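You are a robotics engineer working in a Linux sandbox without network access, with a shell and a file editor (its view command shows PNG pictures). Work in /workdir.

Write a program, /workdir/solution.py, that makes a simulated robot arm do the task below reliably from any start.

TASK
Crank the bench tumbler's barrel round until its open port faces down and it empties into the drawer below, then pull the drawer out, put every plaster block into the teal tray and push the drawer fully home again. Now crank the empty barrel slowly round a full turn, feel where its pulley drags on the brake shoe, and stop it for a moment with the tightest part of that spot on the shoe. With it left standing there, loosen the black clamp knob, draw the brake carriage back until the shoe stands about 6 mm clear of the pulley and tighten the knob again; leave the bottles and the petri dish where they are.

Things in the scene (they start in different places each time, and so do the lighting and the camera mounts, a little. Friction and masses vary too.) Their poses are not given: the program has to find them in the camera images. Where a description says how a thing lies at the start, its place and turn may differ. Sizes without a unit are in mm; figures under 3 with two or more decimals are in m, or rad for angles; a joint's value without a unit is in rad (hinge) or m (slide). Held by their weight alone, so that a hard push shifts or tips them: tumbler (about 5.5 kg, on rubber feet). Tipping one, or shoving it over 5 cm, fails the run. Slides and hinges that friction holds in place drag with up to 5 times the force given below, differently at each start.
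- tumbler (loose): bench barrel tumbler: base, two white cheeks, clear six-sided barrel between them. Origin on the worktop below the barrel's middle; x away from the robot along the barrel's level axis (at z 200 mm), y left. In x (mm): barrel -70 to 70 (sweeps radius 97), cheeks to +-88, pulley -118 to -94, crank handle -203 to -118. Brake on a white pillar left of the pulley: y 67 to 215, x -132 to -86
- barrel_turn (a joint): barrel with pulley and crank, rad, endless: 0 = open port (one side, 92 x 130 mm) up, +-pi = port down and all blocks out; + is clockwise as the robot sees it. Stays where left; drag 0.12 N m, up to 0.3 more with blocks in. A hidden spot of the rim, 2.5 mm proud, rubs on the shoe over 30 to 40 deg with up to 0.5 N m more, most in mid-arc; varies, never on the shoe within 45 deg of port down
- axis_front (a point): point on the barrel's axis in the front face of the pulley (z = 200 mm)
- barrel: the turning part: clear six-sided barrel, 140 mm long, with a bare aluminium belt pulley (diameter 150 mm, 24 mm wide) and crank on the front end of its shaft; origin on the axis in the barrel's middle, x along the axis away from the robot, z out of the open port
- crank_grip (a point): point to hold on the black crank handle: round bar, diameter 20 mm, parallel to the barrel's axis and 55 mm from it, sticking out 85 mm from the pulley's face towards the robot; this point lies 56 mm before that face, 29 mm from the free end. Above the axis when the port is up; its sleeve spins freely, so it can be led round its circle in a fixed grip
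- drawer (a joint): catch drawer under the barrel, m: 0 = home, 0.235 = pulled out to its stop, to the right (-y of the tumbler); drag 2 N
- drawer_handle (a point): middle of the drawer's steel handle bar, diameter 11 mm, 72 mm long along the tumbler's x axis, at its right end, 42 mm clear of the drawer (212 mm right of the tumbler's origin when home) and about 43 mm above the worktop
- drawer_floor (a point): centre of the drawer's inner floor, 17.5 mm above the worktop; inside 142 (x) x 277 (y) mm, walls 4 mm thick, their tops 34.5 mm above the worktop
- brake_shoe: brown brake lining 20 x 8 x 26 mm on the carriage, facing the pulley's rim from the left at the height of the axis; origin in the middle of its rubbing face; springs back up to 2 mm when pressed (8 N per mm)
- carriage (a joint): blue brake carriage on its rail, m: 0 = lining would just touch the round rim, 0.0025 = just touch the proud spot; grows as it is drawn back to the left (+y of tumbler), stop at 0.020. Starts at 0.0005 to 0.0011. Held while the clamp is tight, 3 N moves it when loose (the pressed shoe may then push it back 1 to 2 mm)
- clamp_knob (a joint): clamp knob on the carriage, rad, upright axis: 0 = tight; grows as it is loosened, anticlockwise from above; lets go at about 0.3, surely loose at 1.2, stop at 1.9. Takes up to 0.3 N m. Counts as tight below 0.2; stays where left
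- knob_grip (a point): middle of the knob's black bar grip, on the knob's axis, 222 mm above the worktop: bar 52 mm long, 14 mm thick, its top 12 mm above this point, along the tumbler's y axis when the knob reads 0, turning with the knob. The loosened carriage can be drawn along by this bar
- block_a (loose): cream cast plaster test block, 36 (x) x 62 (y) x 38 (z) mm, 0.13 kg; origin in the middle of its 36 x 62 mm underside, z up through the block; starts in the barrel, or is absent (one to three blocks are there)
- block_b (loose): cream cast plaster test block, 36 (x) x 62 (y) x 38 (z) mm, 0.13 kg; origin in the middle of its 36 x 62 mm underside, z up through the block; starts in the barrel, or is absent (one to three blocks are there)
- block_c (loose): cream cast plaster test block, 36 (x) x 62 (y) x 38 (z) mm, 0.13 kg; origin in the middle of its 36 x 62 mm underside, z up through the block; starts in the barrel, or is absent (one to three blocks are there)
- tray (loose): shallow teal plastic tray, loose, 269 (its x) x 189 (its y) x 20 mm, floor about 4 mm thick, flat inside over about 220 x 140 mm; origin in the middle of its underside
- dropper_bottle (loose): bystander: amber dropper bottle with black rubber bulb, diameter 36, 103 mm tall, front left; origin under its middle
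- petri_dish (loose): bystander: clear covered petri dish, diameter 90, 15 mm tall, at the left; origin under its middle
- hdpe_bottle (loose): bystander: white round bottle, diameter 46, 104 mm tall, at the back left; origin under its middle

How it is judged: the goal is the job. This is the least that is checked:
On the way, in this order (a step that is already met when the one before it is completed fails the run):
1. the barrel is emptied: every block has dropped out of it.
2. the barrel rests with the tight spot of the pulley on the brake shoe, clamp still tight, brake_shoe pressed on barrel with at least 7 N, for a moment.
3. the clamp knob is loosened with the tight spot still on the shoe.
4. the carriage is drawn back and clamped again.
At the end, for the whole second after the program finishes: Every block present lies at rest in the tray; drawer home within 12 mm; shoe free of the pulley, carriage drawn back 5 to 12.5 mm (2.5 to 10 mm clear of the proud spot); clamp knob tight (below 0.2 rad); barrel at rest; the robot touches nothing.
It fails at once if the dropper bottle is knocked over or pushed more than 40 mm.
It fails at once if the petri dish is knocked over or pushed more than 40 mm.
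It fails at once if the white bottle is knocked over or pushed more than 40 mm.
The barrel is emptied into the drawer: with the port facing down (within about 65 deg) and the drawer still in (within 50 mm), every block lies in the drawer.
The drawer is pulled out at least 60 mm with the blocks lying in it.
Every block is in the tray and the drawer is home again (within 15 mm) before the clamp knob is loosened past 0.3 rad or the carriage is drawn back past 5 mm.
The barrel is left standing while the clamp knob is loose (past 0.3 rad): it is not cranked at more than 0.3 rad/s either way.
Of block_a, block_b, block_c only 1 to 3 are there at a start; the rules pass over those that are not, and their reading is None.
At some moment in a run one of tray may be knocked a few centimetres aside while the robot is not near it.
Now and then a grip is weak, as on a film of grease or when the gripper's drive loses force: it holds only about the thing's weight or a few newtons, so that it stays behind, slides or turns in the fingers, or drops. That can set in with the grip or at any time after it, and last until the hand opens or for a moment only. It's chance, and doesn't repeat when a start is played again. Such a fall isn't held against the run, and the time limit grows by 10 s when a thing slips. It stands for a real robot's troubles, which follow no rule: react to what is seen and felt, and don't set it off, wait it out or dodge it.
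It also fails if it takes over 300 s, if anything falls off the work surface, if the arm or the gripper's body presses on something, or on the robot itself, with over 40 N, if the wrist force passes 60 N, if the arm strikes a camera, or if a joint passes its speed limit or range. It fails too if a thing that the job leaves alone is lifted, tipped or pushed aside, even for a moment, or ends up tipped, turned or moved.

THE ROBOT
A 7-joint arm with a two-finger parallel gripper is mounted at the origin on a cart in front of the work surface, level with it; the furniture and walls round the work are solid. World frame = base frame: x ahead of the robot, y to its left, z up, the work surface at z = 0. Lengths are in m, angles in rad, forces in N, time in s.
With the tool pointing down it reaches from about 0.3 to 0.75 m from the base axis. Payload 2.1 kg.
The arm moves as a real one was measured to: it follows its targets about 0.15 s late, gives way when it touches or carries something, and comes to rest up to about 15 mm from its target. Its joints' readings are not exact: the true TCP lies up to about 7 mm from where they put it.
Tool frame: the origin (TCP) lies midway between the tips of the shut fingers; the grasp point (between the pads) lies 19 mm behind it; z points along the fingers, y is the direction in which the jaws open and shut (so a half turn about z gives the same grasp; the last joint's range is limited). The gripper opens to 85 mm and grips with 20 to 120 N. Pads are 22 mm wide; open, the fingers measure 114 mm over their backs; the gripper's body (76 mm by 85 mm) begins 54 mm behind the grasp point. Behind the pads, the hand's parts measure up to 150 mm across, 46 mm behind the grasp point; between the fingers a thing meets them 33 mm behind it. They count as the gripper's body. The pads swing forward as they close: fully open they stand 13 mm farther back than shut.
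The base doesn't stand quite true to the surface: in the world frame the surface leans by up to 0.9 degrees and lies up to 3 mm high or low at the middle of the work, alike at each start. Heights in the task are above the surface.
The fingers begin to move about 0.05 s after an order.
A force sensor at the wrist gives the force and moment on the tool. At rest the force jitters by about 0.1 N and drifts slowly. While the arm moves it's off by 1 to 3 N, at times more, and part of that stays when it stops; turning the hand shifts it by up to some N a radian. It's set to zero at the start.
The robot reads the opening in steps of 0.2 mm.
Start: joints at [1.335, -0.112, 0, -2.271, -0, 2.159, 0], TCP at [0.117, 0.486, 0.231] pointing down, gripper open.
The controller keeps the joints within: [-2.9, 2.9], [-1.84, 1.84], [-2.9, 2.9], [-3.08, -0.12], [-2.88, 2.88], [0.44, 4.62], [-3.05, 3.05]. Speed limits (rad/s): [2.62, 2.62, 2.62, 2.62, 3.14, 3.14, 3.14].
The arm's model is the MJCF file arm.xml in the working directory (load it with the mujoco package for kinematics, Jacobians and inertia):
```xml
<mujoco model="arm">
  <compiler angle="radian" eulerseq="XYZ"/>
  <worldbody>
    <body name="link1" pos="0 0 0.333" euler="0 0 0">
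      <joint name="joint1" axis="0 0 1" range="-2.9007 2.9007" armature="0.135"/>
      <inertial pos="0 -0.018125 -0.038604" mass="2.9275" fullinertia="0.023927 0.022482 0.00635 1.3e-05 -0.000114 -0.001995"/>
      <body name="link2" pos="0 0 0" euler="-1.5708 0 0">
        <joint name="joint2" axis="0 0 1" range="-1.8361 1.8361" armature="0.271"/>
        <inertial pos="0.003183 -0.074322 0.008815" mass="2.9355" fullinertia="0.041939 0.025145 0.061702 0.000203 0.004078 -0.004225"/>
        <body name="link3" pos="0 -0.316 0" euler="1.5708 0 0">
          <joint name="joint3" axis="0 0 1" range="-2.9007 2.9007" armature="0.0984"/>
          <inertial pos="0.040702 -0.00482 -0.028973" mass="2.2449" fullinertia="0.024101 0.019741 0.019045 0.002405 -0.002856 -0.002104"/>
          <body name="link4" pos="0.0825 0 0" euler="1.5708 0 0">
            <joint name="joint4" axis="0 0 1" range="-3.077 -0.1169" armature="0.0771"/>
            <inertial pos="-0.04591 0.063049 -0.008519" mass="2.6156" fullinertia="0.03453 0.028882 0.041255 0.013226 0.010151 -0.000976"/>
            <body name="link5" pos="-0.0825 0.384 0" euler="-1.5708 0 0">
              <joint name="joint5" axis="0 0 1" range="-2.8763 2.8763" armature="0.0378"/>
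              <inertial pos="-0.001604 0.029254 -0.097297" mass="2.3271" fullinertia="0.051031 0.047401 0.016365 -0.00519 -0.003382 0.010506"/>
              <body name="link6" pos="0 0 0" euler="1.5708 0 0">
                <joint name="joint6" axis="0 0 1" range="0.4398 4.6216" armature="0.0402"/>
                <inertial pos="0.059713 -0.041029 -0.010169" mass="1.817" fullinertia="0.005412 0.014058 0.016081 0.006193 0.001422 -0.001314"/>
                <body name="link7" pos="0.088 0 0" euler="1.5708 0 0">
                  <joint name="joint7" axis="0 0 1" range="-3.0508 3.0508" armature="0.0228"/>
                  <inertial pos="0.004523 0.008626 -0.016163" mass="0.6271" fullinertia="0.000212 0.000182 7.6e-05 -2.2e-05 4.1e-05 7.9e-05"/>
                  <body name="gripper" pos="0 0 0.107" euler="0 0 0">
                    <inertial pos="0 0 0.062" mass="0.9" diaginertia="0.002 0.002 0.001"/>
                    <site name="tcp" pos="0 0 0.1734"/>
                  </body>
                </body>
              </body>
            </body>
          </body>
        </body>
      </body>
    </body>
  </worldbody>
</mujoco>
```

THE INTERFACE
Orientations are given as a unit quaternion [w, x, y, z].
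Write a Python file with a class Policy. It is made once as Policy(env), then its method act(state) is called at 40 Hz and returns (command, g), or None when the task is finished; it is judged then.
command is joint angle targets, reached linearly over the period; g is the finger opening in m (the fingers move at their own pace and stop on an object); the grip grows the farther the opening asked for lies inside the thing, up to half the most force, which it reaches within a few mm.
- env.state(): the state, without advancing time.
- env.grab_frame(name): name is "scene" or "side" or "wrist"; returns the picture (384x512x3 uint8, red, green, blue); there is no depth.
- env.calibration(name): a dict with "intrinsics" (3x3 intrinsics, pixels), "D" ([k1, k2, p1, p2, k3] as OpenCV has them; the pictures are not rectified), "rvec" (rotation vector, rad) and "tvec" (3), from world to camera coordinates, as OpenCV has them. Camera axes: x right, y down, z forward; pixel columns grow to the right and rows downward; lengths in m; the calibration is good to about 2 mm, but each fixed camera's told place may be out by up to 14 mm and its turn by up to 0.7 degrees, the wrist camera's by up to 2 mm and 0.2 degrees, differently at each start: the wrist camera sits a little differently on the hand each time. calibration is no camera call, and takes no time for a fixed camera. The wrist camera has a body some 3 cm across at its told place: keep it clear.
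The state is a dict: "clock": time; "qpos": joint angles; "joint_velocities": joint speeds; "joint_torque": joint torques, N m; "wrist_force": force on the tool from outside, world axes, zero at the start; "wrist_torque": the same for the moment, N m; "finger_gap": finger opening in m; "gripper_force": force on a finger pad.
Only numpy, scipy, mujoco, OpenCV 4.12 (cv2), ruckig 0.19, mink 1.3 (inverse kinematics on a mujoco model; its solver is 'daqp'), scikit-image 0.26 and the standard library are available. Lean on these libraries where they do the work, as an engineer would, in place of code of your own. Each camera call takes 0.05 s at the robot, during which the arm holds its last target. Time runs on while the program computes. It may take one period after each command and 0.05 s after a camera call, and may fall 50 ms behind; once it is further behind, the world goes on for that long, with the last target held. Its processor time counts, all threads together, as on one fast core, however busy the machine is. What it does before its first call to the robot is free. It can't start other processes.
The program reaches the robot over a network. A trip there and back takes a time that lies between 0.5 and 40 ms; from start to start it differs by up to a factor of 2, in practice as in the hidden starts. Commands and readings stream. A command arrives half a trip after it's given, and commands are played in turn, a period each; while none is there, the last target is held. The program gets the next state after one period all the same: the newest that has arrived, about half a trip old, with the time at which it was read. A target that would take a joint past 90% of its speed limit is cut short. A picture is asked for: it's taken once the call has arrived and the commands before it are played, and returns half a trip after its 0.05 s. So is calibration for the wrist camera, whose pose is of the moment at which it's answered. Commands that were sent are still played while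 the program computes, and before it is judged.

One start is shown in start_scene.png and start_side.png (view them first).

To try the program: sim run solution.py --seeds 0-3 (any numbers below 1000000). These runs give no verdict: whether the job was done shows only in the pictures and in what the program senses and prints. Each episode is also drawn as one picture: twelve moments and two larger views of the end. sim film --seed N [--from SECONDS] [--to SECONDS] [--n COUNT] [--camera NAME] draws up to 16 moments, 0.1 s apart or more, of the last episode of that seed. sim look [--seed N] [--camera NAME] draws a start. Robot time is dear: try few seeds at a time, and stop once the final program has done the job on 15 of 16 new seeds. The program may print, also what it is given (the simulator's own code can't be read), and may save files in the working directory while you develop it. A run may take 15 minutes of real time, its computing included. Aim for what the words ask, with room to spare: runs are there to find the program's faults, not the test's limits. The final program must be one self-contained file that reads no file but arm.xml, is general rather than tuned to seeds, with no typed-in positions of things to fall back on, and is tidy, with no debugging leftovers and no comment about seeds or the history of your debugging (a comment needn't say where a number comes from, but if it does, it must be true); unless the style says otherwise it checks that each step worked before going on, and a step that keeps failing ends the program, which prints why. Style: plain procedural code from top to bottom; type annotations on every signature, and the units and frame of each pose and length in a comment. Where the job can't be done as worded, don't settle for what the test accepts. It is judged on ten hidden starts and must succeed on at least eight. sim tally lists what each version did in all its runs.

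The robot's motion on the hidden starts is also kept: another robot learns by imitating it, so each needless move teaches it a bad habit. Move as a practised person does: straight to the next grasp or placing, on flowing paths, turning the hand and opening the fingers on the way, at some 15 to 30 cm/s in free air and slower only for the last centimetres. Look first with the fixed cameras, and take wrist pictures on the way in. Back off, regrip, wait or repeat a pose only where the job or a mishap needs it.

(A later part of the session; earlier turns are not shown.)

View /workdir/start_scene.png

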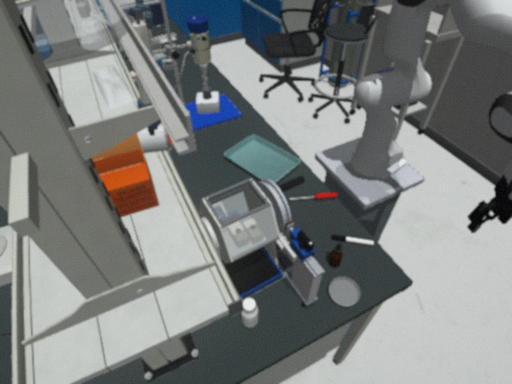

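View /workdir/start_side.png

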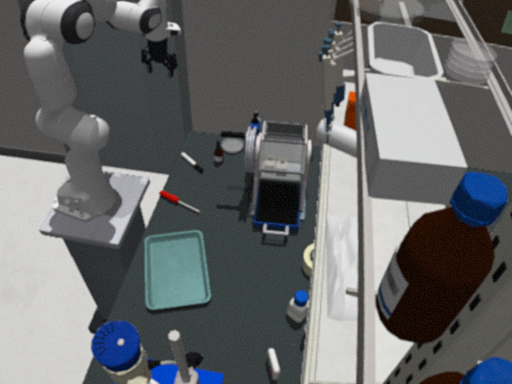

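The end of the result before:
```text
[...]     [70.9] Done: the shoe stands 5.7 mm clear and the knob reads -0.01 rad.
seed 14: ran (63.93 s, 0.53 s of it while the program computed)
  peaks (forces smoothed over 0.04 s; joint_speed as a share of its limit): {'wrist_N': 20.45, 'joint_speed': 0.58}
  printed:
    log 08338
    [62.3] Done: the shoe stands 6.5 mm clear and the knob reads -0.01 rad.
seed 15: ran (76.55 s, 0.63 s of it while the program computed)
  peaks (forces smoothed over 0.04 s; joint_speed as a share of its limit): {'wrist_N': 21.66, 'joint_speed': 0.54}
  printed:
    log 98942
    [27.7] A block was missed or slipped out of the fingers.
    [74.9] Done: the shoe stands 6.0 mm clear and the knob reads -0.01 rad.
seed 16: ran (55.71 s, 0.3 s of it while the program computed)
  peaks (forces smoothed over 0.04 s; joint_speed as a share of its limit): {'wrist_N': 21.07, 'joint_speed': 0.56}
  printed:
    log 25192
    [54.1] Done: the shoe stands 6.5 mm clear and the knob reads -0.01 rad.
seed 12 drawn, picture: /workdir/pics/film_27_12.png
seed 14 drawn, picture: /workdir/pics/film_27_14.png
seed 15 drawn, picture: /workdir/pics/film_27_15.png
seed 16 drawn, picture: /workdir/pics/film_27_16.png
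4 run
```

```bash
cd /workdir && ls -la . src dev pics | head -120 && cat solution.py
```

```text
.:
total 768
drwxr-xr-x  6 agent agent   4096 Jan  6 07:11 .
drwxr-xr-x 23 root  root    4096 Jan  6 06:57 ..
-rw-r--r--  1 agent agent   2521 Jan  1  1970 arm.xml
drwxr-xr-x  2 agent agent   4096 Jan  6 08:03 data
drwxr-xr-x  2 agent agent   4096 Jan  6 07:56 dev
drwxr-xr-x  2 agent agent   4096 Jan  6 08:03 pics
-rw-r--r--  1 agent agent  68178 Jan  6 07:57 solution.py
drwxr-xr-x  2 agent agent   4096 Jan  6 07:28 src
-rw-r--r--  1 agent agent 335958 Jan  1  1970 start_scene.png
-rw-r--r--  1 agent agent 345830 Jan  1  1970 start_side.png

dev:
total 292
drwxr-xr-x 2 agent agent  4096 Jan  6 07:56 .
drwxr-xr-x 6 agent agent  4096 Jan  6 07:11 ..
-rw-r--r-- 1 agent agent   563 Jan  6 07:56 blk.py
-rw-r--r-- 1 agent agent   169 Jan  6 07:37 build.sh
-rw-r--r-- 1 agent agent  2738 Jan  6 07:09 calib.py
-rw-r--r-- 1 agent agent  1781 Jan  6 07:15 calib2.py
-rw-r--r-- 1 agent agent  2369 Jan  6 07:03 common.py
-rw-r--r-- 1 agent agent   748 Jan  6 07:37 faultA.py
-rw-r--r-- 1 agent agent  1114 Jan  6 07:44 faultB.py
-rw-r--r-- 1 agent agent  1450 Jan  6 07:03 fitarm.py
-rw-r--r-- 1 agent agent  1556 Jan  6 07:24 fitarm2.py
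-rw-r--r-- 1 agent agent   477 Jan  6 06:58 probe0.py
-rw-r--r-- 1 agent agent  2555 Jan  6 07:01 probe1.py
-rw-r--r-- 1 agent agent 70273 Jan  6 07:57 run.py
-rw-r--r-- 1 agent agent 71021 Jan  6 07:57 runA.py
-rw-r--r-- 1 agent agent 71387 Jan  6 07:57 runB.py
-rw-r--r-- 1 agent agent  1868 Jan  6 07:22 show.py
-rw-r--r-- 1 agent agent  1333 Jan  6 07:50 stats.py
-rw-r--r-- 1 agent agent  1351 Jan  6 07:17 t2.py
-rw-r--r-- 1 agent agent  1024 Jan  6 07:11 t_coarse.py
-rw-r--r-- 1 agent agent  3305 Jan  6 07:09 vis.py
-rw-r--r-- 1 agent agent  2095 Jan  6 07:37 wrap.py

pics:
total 13908
drwxr-xr-x 2 agent agent   4096 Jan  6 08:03 .
drwxr-xr-x 6 agent agent   4096 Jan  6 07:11 ..
-rw-r--r-- 1 agent agent 676462 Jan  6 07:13 film_11_3.png
-rw-r--r-- 1 agent agent 650352 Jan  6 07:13 film_11_4.png
-rw-r--r-- 1 agent agent 724755 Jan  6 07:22 film_13_4.png
-rw-r--r-- 1 agent agent 717056 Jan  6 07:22 film_13_5.png
-rw-r--r-- 1 agent agent 686364 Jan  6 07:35 film_16_0.png
-rw-r--r-- 1 agent agent 739279 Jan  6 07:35 film_16_2.png
-rw-r--r-- 1 agent agent 722574 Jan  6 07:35 film_16_5.png
-rw-r--r-- 1 agent agent 667679 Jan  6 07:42 film_17_3.png
-rw-r--r-- 1 agent agent 632607 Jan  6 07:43 film_18_1.png
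-rw-r--r-- 1 agent agent 705293 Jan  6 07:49 film_19_1.png
-rw-r--r-- 1 agent agent 693426 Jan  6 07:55 film_23_10.png
-rw-r--r-- 1 agent agent 745279 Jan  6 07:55 film_23_11.png
-rw-r--r-- 1 agent agent 717854 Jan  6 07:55 film_23_12.png
-rw-r--r-- 1 agent agent 719184 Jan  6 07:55 film_23_13.png
-rw-r--r-- 1 agent agent 715208 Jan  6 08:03 film_27_12.png
-rw-r--r-- 1 agent agent 681205 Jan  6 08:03 film_27_14.png
-rw-r--r-- 1 agent agent 748079 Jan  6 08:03 film_27_15.png
-rw-r--r-- 1 agent agent 751618 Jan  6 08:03 film_27_16.png
-rw-r--r-- 1 agent agent 708140 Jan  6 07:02 film_9_1.png
-rw-r--r-- 1 agent agent 335961 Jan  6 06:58 look_1.png
-rw-r--r-- 1 agent agent 446744 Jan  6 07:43 part_0_1.png

src:
total 88
drwxr-xr-x 2 agent agent  4096 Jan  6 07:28 .
drwxr-xr-x 6 agent agent  4096 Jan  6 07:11 ..
-rw-r--r-- 1 agent agent  1436 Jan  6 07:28 10_head.py
-rw-r--r-- 1 agent agent 12115 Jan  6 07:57 20_arm.py
-rw-r--r-- 1 agent agent 16918 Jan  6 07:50 30_vision.py
-rw-r--r-- 1 agent agent 15363 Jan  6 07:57 40_blocks.py
-rw-r--r-- 1 agent agent 21917 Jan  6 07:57 50_job.py
-rw-r--r-- 1 agent agent   429 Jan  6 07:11 90_policy.py
"""Empty the bench tumbler into the tray, feel out its tight spot and set the brake shoe clear of it.

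Units are m, rad, N and s unless a comment says otherwise. Frames:
  world    the robot's base frame.
  tumbler  origin on the worktop below the barrel's middle, x along the barrel's axis, y left, z up.
  tool     z along the fingers, y the way the jaws open.
A body's pose is [x, y, z, roll, pitch, yaw] in the world frame.
A hand pose is [x, y, z, lean about x, lean about y, yaw] of the grasp point in the world frame: the hand
points straight down, is turned by yaw and then leant by the rotation vector (lean x, lean y, 0).
"""
from collections import deque
from collections.abc import Callable, Generator
from dataclasses import dataclass, field
from itertools import product
from typing import Any, NamedTuple

import cv2
import mink
import mujoco
import numpy as np
import ruckig
from scipy.ndimage import gaussian_filter1d
from scipy.spatial.transform import Rotation

Array = np.ndarray
Command = tuple[Array, float]  # joint targets (rad), finger opening (m)
type Steps[Result] = Generator[Command, None, Result]  # one command a period, then a result
Leg = tuple[Array, float]  # a straight move: the hand pose at its end and its top speed (m/s)
Parts = list[tuple[Array, int]]  # convex parts: corners (m) and the map in which the part stands out


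class Failure(Exception):
    """A step that cannot be completed."""


# ---------------------------------------------------------------- the arm

PERIOD = 0.025  # s
DELAY = 4  # periods from a command to the reading that shows it
GRASP_DEPTH = 0.019  # m from the grasp point to the TCP, tool z
FULLY_OPEN = 0.085  # m between the pads
FAST, SLOW = 0.28, 0.1  # m/s, in free air and over the last centimetres
LEVER = np.array([1, 1, 1, 0.25, 0.25, 0.15])  # m of travel that one unit of each hand coordinate counts as
EFFORT_GAIN = 2500  # N/s more push for each m that a led part lags
MOST_EFFORT = 32.0  # N on a led part
# The arm behaves as springs and dampers in its joints and at its flange, with dry friction in the joints.
JOINT_SPRING = np.array([40, 30, 50, 25, 35, 25, 10.0])  # N m/rad
JOINT_DAMPER = np.array([4, 6, 5, 5, 3, 2, 1.0])  # N m s/rad
FLANGE_SPRING = np.array([750, 750, 750, 15, 15, 15.0])  # N/m, N m/rad
FLANGE_DAMPER = np.array([37, 37, 37, 2, 2, 2.0])  # N s/m, N m s/rad
JOINT_FRICTION = np.array([0.83, 1.02, 0.6, 0.92, 0.77, 0.9, 0.48])  # N m
SAG = 2.6  # N of weight at the flange that the arm does not hold by itself


@dataclass
class Robot:
    """The link to the robot and what the motion code remembers between periods."""
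    env: Any
    state: dict[str, Any]
    plan: mink.Configuration  # the joint angles the arm is meant to have
    tasks: tuple[mink.FrameTask, mink.PostureTask]
    reading: mujoco.MjData  # kinematics of the joint angles as read
    history: deque[Array]  # the last planned joint angles, rad
    pose: Array = field(default_factory=lambda: np.zeros(6))  # planned hand pose
    opening: float = FULLY_OPEN  # m, as ordered
    sliding: Array = field(default_factory=lambda: np.zeros(7))  # way each joint last moved, -1 to 1
    trim: Array = field(default_factory=lambda: np.zeros(7))  # rad added to the targets to cancel what is left
    tare: Array = field(default_factory=lambda: np.zeros(6))  # wrist force (N) and moment (N m) of the free hand


def connect(env: Any) -> Robot:
    """Load the arm's model and start the plan where the arm stands."""
    model = mujoco.MjModel.from_xml_path("arm.xml")
    elbow_up = mink.PostureTask(model, cost=[0, 0, 0.01, 0, 0, 0, 0])
    elbow_up.set_target(np.zeros(7))
    state = env.state()
    robot = Robot(env, state, mink.Configuration(model, state["qpos"]),
                  (mink.FrameTask("tcp", "site", 1.0, 0.3), elbow_up), mujoco.MjData(model),
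                  deque([state["qpos"]] * (DELAY + 1), maxlen=DELAY + 1))
    robot.pose = felt_pose(robot)
    return robot


def wrapped(angle: float, period: float = 2 * np.pi) -> float:
    """The angle (rad) brought to within half a period of zero."""
    return (angle + period / 2) % period - period / 2


def tool_axes(pose: Array) -> Array:
    """The tool's axes, as columns in the world frame, at a hand pose."""
    cos, sin = np.cos(pose[5]), np.sin(pose[5])
    return cv2.Rodrigues(np.array([pose[3], pose[4], 0.0]))[0] @ [[cos, sin, 0], [sin, -cos, 0], [0, 0, -1]]


def backed(pose: Array, distance: float) -> Array:
    """The hand pose drawn back along the fingers by a distance (m)."""
    return pose - np.r_[distance * tool_axes(pose)[:, 2], 0, 0, 0]


def felt_pose(robot: Robot) -> Array:
    """The hand pose that the joint readings give."""
    robot.reading.qpos[:] = robot.state["qpos"]
    mujoco.mj_kinematics(robot.plan.model, robot.reading)
    axes = robot.reading.site_xmat[0].reshape(3, 3)
    lean = np.cross([0, 0, -1], axes[:, 2])
    lean /= np.sinc(np.arccos(np.clip(-axes[2, 2], -1, 1)) / np.pi)
    upright = cv2.Rodrigues(-lean)[0] @ axes
    yaw = robot.pose[5] + wrapped(np.arctan2(upright[1, 0], upright[0, 0]) - robot.pose[5])
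    return np.r_[robot.reading.site_xpos[0] - GRASP_DEPTH * axes[:, 2], lean[:2], yaw]


def felt_load(robot: Robot) -> Array:
    """Force (N) and moment (N m) on the hand from outside, world axes."""
    return np.r_[robot.state["wrist_force"], robot.state["wrist_torque"]] - robot.tare


def drive(robot: Robot, pose: Array, push: Array | None = None) -> Command:
    """The command that takes the hand to a pose in one period.

    push is the force and moment (world axes, at the grasp point) that the hand is to exert. Without it the
    hand counts as free, and what is left of its error is trimmed away while it moves slowly.
    """
    model, data, axes = robot.plan.model, robot.plan.data, tool_axes(pose)
    robot.tasks[0].set_target(mink.SE3.from_rotation_and_translation(
        mink.SO3.from_matrix(axes), pose[:3] + GRASP_DEPTH * axes[:, 2]))
    for _ in range(2):
        robot.plan.integrate_inplace(mink.solve_ik(robot.plan, robot.tasks, PERIOD, "daqp", damping=1e-6), PERIOD)
    joints, past = robot.plan.q, robot.history
    acceleration = np.clip((joints - 2 * past[-1] + past[-2]) / PERIOD ** 2, -8, 8)
    speed = (joints - past[-1]) / PERIOD + acceleration * PERIOD / 2
    robot.sliding = np.clip(robot.sliding + (joints - past[-1]) / 0.001, -1, 1)

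    flange, grasp, inertia = np.zeros((6, 7)), np.zeros((6, 7)), np.zeros(7)
    body = model.body("gripper").id
    mujoco.mj_jacBody(model, data, flange[:3], flange[3:], body)
    mujoco.mj_jac(model, data, grasp[:3], grasp[3:], pose[:3], body)
    mujoco.mj_forward(model, data)
    mujoco.mj_mulM(model, data, inertia, acceleration)
    spring = np.diag(JOINT_SPRING) + flange.T * FLANGE_SPRING @ flange
    damper = np.diag(JOINT_DAMPER) + flange.T * FLANGE_DAMPER @ flange
    torque = inertia + damper @ speed + JOINT_FRICTION * robot.sliding + SAG * flange[2]
    if push is None:
        calm = np.exp(-np.linalg.norm((joints - past[0]) / 0.03) ** 2)
        robot.trim += PERIOD * (3 * calm * (past[-DELAY] - robot.state["qpos"]) - (1 - calm) * robot.trim)
        robot.trim = np.clip(robot.trim, -0.02, 0.02)
    else:
        torque += grasp.T @ push
    past.append(joints)
    robot.pose = pose
    return joints + robot.trim + np.linalg.solve(spring, torque), robot.opening


def ramp(length: float, speed: float, acceleration: float) -> tuple[Array, int]:
    """Share of a length (m) covered after each period of a smooth move, and the periods that braking takes."""
    if length < 1e-5:
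        return np.ones(1), 0
    order, trajectory = ruckig.InputParameter(1), ruckig.Trajectory(1)
    order.target_position, order.max_velocity = [length], [speed]
    order.max_acceleration, order.max_jerk = [acceleration], [6 * acceleration]
    ruckig.Ruckig(1).calculate(order, trajectory)
    times = PERIOD * np.arange(1, np.ceil(trajectory.duration / PERIOD) + 1)
    shares = np.array([trajectory.at_time(min(time, trajectory.duration))[0][0] for time in times]) / length
    steps = np.diff(shares, prepend=0)
    return shares, int(np.argmax(steps[::-1] > 0.99 * steps.max()))


def route(start: Array, legs: list[Leg]) -> Array:
    """Hand poses, one a period, along legs; each leg begins while the one before it brakes."""
    steps, braking = np.zeros((0, 6)), 0
    for before, (pose, speed) in zip([start] + [pose for pose, _ in legs], legs):
        shares, next_braking = ramp(float(np.linalg.norm((pose - before) * LEVER)), speed, 1.0)
        first = len(steps) - min(braking, next_braking)
        steps = np.pad(steps, ((0, first + len(shares) - len(steps)), (0, 0)))
        steps[first:] += np.outer(np.diff(shares, prepend=0), pose - before)
        braking = next_braking
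    return start + np.cumsum(steps, axis=0)


def give_way(robot: Robot) -> Steps[None]:
    """Stop pressing on whatever the hand has met."""
    start, rest = robot.pose, felt_pose(robot)
    for share in np.linspace(0.25, 1, 4):
        yield drive(robot, start + share * (rest - start), np.zeros(6))


def move(robot: Robot, legs: list[Leg], opening: float | None = None, limit: float = 20.0) -> Steps[bool]:
    """Flow along legs, but give way at a force above limit (N); tell whether the way was free.

    The fingers go to opening (m) once the first 5 cm are behind them.
    """
    start = robot.pose
    for pose in route(start, legs):
        if np.linalg.norm(felt_load(robot)[:3]) > limit:
            yield from give_way(robot)
            return False
        if opening is not None and np.linalg.norm(pose[:3] - start[:3]) > 0.05:
            robot.opening = opening
        yield drive(robot, pose)
    return True


def settle(robot: Robot) -> Steps[None]:
    """Let the free hand catch up with its plan, for 0.4 s at most, and zero the load on it."""
    loads = []
    while len(loads) < DELAY or (len(loads) < 16 and np.linalg.norm((felt_pose(robot) - robot.pose)[:3]) > 0.003):
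        yield drive(robot, robot.pose)
        loads.append(felt_load(robot))
    robot.tare = robot.tare + np.mean(loads[-3:], axis=0)


def set_fingers(robot: Robot, opening: float) -> Steps[float]:
    """Send the fingers to an opening (m) and return the gap (m) at which they stop."""
    robot.opening = opening
    gaps = []
    while len(gaps) < 8 or (np.ptp(gaps[-3:]) > 0.0003 and len(gaps) < 60):
        yield drive(robot, robot.pose, np.zeros(6))
        gaps.append(robot.state["finger_gap"])
    return gaps[-1]


class Stroke(NamedTuple):
    """What was felt while a part was led along its guide."""
    trouble: str  # empty if the part arrived
    places: Array  # the guide's coordinate (m or rad) in each period
    drags: Array  # N against the motion in each period


def lead(robot: Robot, guide: Callable[[float], Array], start: float, goal: float, speed: float,
         stray: float, slack: float, seat: float = np.inf) -> Steps[Stroke]:
    """Lead a gripped part along its guide, pushing as hard as its drag asks for.

    guide maps the part's coordinate (m or rad) to a hand pose; speed is in that unit a second. The part has arrived
    within slack (m) of the goal, or close to it at a stop that adds seat (N) to its usual drag. The stroke is broken
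    off if the grip gives way, the force grows too large or the hand is more than stray (m) off the guide.
    """
    def tangent(place: float) -> Array:
        return (guide(place + 1e-4) - guide(place - 1e-4)) / 2e-4 * LEVER
< truncated lines 312-1080 >
...tumbler, bench.tumbler[DRAWER]), 0.09))
        tumbler = bench.tumbler
        if was_home:  # so the slide that was seen is the error of the estimate
            tumbler[:3], tumbler[DRAWER] = to_world(tumbler, [0, -tumbler[DRAWER], 0]), 0
        trouble = "the fingers missed the handle"
        held = yield from take(robot, [], handle_pose(tumbler, tumbler[DRAWER]), 0.036)
        if abs(held - HANDLE_WIDTH) < 0.005:
            aim, seat = (goal, np.inf) if goal > 0 else (-0.007, 4.5)
            stroke = yield from lead(robot, lambda out: handle_pose(tumbler, out), tumbler[DRAWER], aim, 0.17,
                                     stray=0.014, slack=0.001, seat=seat)
            tumbler[DRAWER], trouble = stroke.places[-1], stroke.trouble
        way = yield from let_go(robot, 0.036)
        if not trouble:
            return way
        print(f"Sliding the drawer: {trouble}.")
    raise Failure("the drawer could not be slid")


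def open_drawer(robot: Robot, bench: Bench, way: list[Leg], enough: float) -> Steps[list[Leg]]:
    """Pull the drawer out, by enough (m) at least, without running it into the tray."""
    for _ in range(ATTEMPTS):
        tray, _ = watch_tray(robot, bench)
        travel = drawer_room(bench.tumbler, tray)
        if travel >= enough:
            return (yield from slide_drawer(robot, bench, way, min(travel, max(enough, DRAWER_OUT))))
        way = yield from draw_tray_aside(robot, way, tray, tray_shift(bench.tumbler, tray, enough + 0.02))
    raise Failure("the tray stays in the drawer's way")


def deliver(robot: Robot, bench: Bench, grasp: Grasp, skyline: float) -> Steps[Array | None]:
    """Carry the gripped block over the skyline (m, world z) to a free place in the tray and feel it down.

    If it is lost on the way, or is not left on the tray's floor, the result is where (m, world) the hand was then.
    """
    def lost() -> bool:
        gap = robot.state["finger_gap"]
        return gap < LEAST_GRIP or (gap < width - 0.01 and robot.state["gripper_force"] < 0.3)

    width = robot.state["finger_gap"]
    tray, view = watch_tray(robot, bench)
    place = to_world(tray, free_place(view, bench.seen_tray))
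    axes = body_axes(grasp.block)
    length = axes[:, 1] if abs(axes[2, 1]) < 0.8 else tool_axes(grasp.pose)[:, 1]  # is laid along the tray's y
    yaw = wrapped(grasp.pose[5] + tray[5] + np.pi / 2 - np.arctan2(length[1], length[0]), np.pi)
    spin = Rotation.from_euler("z", yaw - grasp.pose[5])
    hold = spin.apply(grasp.pose[:3] - grasp.block[:3]) + [0, 0, half_height(grasp.block)]  # m, underside to hand
    down = np.r_[place + hold, spin.apply([*grasp.pose[3:5], 0])[:2], yaw]
    height = skyline + HEADROOM + hold[2]
    legs = [(raised(grasp.pose, height), FAST), (raised(down, height), FAST),
            (raised(down, down[2] + 0.009), FAST), (raised(down, down[2] - 0.008), 0.025)]
    for pose in route(robot.pose, legs):
        step = pose - robot.pose
        if lost():
            lost_at, robot.opening = felt_pose(robot)[:3], robot.state["finger_gap"]
            for share in np.linspace(1, 0, 8):
                yield drive(robot, robot.pose + share * step * [1, 1, step[2] > 0, 1, 1, 1])
            return lost_at
        landing = np.linalg.norm(pose[:2] - down[:2]) < 0.01 and step[2] < 0
        if landing and felt_load(robot)[2] > (3.0 if step[2] > -0.001 else 8.0):
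            yield from give_way(robot)
            break
        yield drive(robot, pose)
    landed = not lost() and robot.pose[2] < down[2] + 0.028
    yield from set_fingers(robot, min(robot.state["finger_gap"] + 0.015, FULLY_OPEN))
    laid = np.r_[place, 0, 0, tray[5]]
    return None if landed and in_tray(laid, watch_tray(robot, bench)[0]) else robot.pose[:3]


def blocks_in_drawer(robot: Robot, bench: Bench, way: list[Leg]) -> Steps[list[Array]]:
    """Look into the open drawer from above and return the poses of the blocks in it."""
    middle = hand_at(bench.tumbler, [0.022, min(-0.05 - bench.tumbler[DRAWER], BESIDE_BARREL), 0.02], max(0.1, shelf_lean(bench.tumbler[0])))
    view = yield from see_drawer(robot, bench, way, backed(middle, 0.17))
    region = to_world(bench.tumbler, box(*drawer_extent(bench.tumbler), (DRAWER_FLOOR, DRAWER_RIM)))
    return [block for block, _ in find_blocks(view, region, bench.tumbler, bench.seen_tray + bench.bias)]


def blocks_near(robot: Robot, bench: Bench, way: list[Leg], spot: Array) -> Steps[list[Array]]:
    """Look round the spot (m, world) where a block fell and return the poses of the blocks there."""
    x, y, _ = to_body(bench.tumbler, spot)
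    for height, span in ((0.26, 0.14), (0.36, 0.2)):
        view = yield from view_from(robot, way, hand_at(bench.tumbler, [min(x, -0.03), min(y, BESIDE_BARREL), height], 0.1))
        tray, _ = watch_tray(robot, bench)
        region = to_world(bench.tumbler, box((x - span, x + span), (y - span, min(y + span, -0.1)), (0, 0.04)))
        blocks = [block for block, support in find_blocks(view, region, bench.tumbler, tray) if support > 0.35]
        if blocks:
            return blocks
        way = []
    raise Failure("a dropped block is nowhere to be seen")


def blocks_within_reach(robot: Robot, bench: Bench, way: list[Leg]) -> Steps[list[Array]]:
    """The poses of the blocks in the drawer, which is pulled farther if one of them lies under the barrel."""
    blocks = yield from blocks_in_drawer(robot, bench, way)
    short = max((to_body(bench.tumbler, block[:3])[1] - BELOW_BARREL for block in blocks), default=0.0)
    if short > 0 and bench.tumbler[DRAWER] < DRAWER_STOP - 0.015:
        way = yield from open_drawer(robot, bench, [], min(bench.tumbler[DRAWER] + short + 0.02, DRAWER_STOP - 0.005))
        blocks = yield from blocks_in_drawer(robot, bench, way)
    return blocks


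def clear_drawer(robot: Robot, bench: Bench, way: list[Leg]) -> Steps[list[Leg]]:
    """Put every block from the open drawer into the tray, and any that falls on the way as well."""
    blocks = yield from blocks_within_reach(robot, bench, way)
    if not blocks:
        raise Failure("no block has come out into the drawer")
    strays, beside = [], []  # blocks that lie in neither drawer nor tray, and the other blocks near them
    way, missed, mishaps, skyline = [], [], 0, DRAWER_FLOOR + 2 * BLOCK_HALF[2]
    while strays or blocks:
        skyline = max(skyline, *(block[2] + half_height(block) for block in blocks + strays + beside))
        tray = bench.seen_tray + bench.bias
        others = fixtures(bench.tumbler, tray) + [Box(block, BLOCK_HALF) for block in beside]
        grasp = best_grasp(strays or blocks, others, missed, bench.tumbler, tray)
        blocks = [block for block in blocks if block is not grasp.block]
        clear = skyline + HEADROOM + 0.01  # m, world z of the grasp point with the hand empty
        over = [(raised(backed(grasp.pose, 0.06), clear), FAST)] if way and clear > grasp.pose[2] + 0.075 else []
        if (yield from take(robot, way + over, grasp.pose, grasp.opening)) > LEAST_GRIP:
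            lost_at = yield from deliver(robot, bench, grasp, skyline)
        else:
            lost_at = grasp.pose[:3]
            missed.append(grasp.pose)
            yield from set_fingers(robot, grasp.opening)
        way, strays, beside = [(raised(robot.pose, max(robot.pose[2], clear)), FAST)], [], []
        if lost_at is None:
            continue
        print("A block was missed or slipped out of the fingers.")
        mishaps += 1
        if mishaps > 2 * ATTEMPTS:
            raise Failure("the blocks could not all be put into the tray")
        if not in_drawer(lost_at, bench.tumbler) or lost_at[2] > grasp.pose[2] + 0.06:
            for block in (yield from blocks_near(robot, bench, way, lost_at)):
                housed = in_drawer(block[:3], bench.tumbler) or in_tray(block, bench.seen_tray + bench.bias)
                (beside if housed else strays).append(block)
            way = []
        if not strays:
            blocks, way, beside = (yield from blocks_within_reach(robot, bench, way)), [], []
    return way


def tight_spot(stroke: Stroke) -> tuple[float, float, float]:
    """From a full turn: the turn (rad) in the middle of the tight spot, the drag (N) elsewhere and the rise (N) there."""
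    order = np.argsort(stroke.places)
    turns = np.arange(stroke.places.min() + 0.05, stroke.places.max() - 0.05, 0.005)
    drags = gaussian_filter1d(np.interp(turns, stroke.places[order], stroke.drags[order]), 10)
    away = np.abs(turns - turns[np.argmax(gaussian_filter1d(drags, 20))])
    usual = float(np.median(drags[(away > 0.4) & (away < 1.0)]))
    rise = float(drags[away < 0.2].max() - usual)
    weights = np.clip(drags - usual - 0.2 * rise, 0, 0.5 * rise) * (away < 0.45)
    return float(turns @ weights / max(weights.sum(), 1e-9)), usual, rise


def feel_and_stop(robot: Robot, tumbler: Array) -> Steps[str]:
    """With the crank in hand: feel the drag over one slow turn and go the short way to its peak. Returns any trouble."""
    start = tumbler[TURN]
    stroke = yield from turn_crank(robot, tumbler, start + 2 * np.pi, 0.6)
    if stroke.trouble:
        return stroke.trouble
    spot, usual, rise = tight_spot(stroke)
    if rise < 2.5:
        return "no tight spot was felt"
    stroke = yield from turn_crank(robot, tumbler, tumbler[TURN] + wrapped(spot - tumbler[TURN]), 0.8)
    if stroke.trouble:
        return stroke.trouble
    if np.median(stroke.drags[-5:]) < usual + 0.7 * rise:
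        return "the tight spot was not felt again"
    for _ in range(round(0.5 / PERIOD)):
        yield drive(robot, robot.pose, np.zeros(6))
    return ""


def stop_on_tight_spot(robot: Robot, tumbler: Array, way: list[Leg]) -> Steps[Array]:
    """Leave the barrel standing with its tight spot on the shoe, the fingers open round the crank."""
    for _ in range(ATTEMPTS):
        tumbler = yield from grip_crank(robot, tumbler, way, rough=False)
        trouble = yield from feel_and_stop(robot, tumbler)
        way = yield from let_go(robot, 0.045)
        if not trouble:
            return tumbler
        print(f"Feeling for the tight spot: {trouble}.")
    raise Failure("the barrel could not be stopped on its tight spot")


def knob_pose(tumbler: Array, axis: Array, knob: float, off_centre: float = 0.0) -> Array:
    """The hand pose that holds the knob's bar at a turn (rad), by its top so that the fingers miss the hub.

    axis is the knob's place (m, tumbler frame); off_centre (m) is how far along the bar the hand has it.
    """
    return hand_at(tumbler, axis + [-off_centre * np.sin(knob), off_centre * np.cos(knob), 0.013], 0.0, knob - np.pi / 2)


def work_clamp(robot: Robot, tumbler: Array, travel: float) -> Steps[str]:
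    """With the knob in hand: loosen it, draw the carriage back by travel (m) and tighten it. Returns any trouble."""
    def hand() -> Array:
        return to_body(tumbler, felt_pose(robot)[:3]) - [0, 0, 0.013]

    def turn_knob(start: float, goal: float) -> Steps[Stroke]:
        return lead(robot, lambda turn: knob_pose(tumbler, axis, turn, off_centre), start, goal, 1.4,
                    stray=0.012, slack=0.001)

    knob, axis, off_centre = tumbler[KNOB], hand(), 0.0
    if abs(travel) > 0.001:
        if knob < KNOB_LOOSE - 0.2:
            stroke = yield from turn_knob(knob, KNOB_LOOSE)
            if stroke.trouble:
                return stroke.trouble
            # The rail holds the knob in x, so the hand's swerve in x tells how far off centre it has the bar.
            off_centre = (axis[0] - hand()[0]) / max(1 - np.sin(knob), 0.4)
            axis += off_centre * np.array([np.sin(knob), -np.cos(knob), 0])
            knob = stroke.places[-1]
        stroke = yield from lead(robot, lambda y: knob_pose(tumbler, np.r_[axis[0], y, axis[2]], knob, off_centre),
                                 hand()[1], axis[1] + travel + 0.0005 * np.sign(travel), 0.02,
                                 stray=0.01, slack=0.0004)
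        if stroke.trouble:
            return stroke.trouble
        axis[1] = hand()[1]
    return (yield from turn_knob(knob, KNOB_TIGHT)).trouble


def set_brake(robot: Robot, tumbler: Array, way: list[Leg]) -> Steps[None]:
    """Set the shoe clear of the proud spot, and check by eye that it is and that the knob is tight."""
    above = backed(knob_pose(tumbler, KNOB_GRIP + [0, 0.006, 0], 0.0), 0.075)
    for attempt in range(ATTEMPTS + 1):
        view = yield from view_from(robot, way, above)
        tumbler, support = fit_clamp(view, tumbler, touched=attempt > 0)
        if support < 0.25:
            raise Failure("the clamp knob is not where it should be")
        gap = tumbler[CARRIAGE] - PROUD
        if abs(gap - SHOE_GAP) < 0.0018 and tumbler[KNOB] < 0.1:
            print(f"Done: the shoe stands {1000 * gap:.1f} mm clear and the knob reads {tumbler[KNOB]:.2f} rad.")
            return
        if attempt == ATTEMPTS:
            break
        grip = knob_pose(tumbler, KNOB_GRIP + [0, tumbler[CARRIAGE], 0], tumbler[KNOB])
        trouble = "the fingers missed the knob"
        held = yield from take(robot, [], grip, KNOB_OPENING)
        if abs(held - KNOB_WIDTH) < 0.005:
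            trouble = yield from work_clamp(robot, tumbler, SHOE_GAP - gap)
        if trouble:
            print(f"Setting the brake: {trouble}.")
        way = yield from let_go(robot, KNOB_OPENING)
    raise Failure("the brake carriage could not be set and clamped")


def run_job(robot: Robot) -> Steps[None]:
    """The whole job. A step hands the legs that take the hand clear on to the next, so that the path flows.

    The joint readings err differently in each posture, so the crank and the drawer each get their own estimate.
    """
    rough = spot_tumbler(look(robot, "side"))
    tumbler, way = yield from empty_barrel(robot, rough)

    drawer_end = [0, DRAWER_ENDS[0], 0]
    bench = Bench(tumbler.copy(), np.r_[(to_world(tumbler, drawer_end) - to_world(rough, drawer_end))[:2], 0, 0, 0, 0])
    corner = (hand_at(tumbler, [-0.17, BESIDE_BARREL, 0.2], LEAN), FAST)  # round the pulley and the barrel
    way = yield from open_drawer(robot, bench, [*way, corner], DRAWER_ENOUGH)
    way = yield from clear_drawer(robot, bench, way)
    way = yield from slide_drawer(robot, bench, way, 0.0)

    tumbler = yield from stop_on_tight_spot(robot, tumbler, [*way, corner])
    _, y, _ = round_axis(0, CRANK_RADIUS, tumbler[TURN])
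    yield from set_brake(robot, tumbler, [(hand_at(tumbler, [-0.185, y, 0.31], 0.1), FAST)])  # over the pulley


class Policy:
    """Plays the job one command at a time."""

    def __init__(self, env: Any) -> None:
        self.robot = connect(env)
        self.steps = run_job(self.robot)

    def act(self, state: dict[str, Any]) -> Command | None:
        self.robot.state = state
        try:
            return next(self.steps, None)
        except Failure as failure:
            print(f"Stopped: {failure}.")
            return None
```

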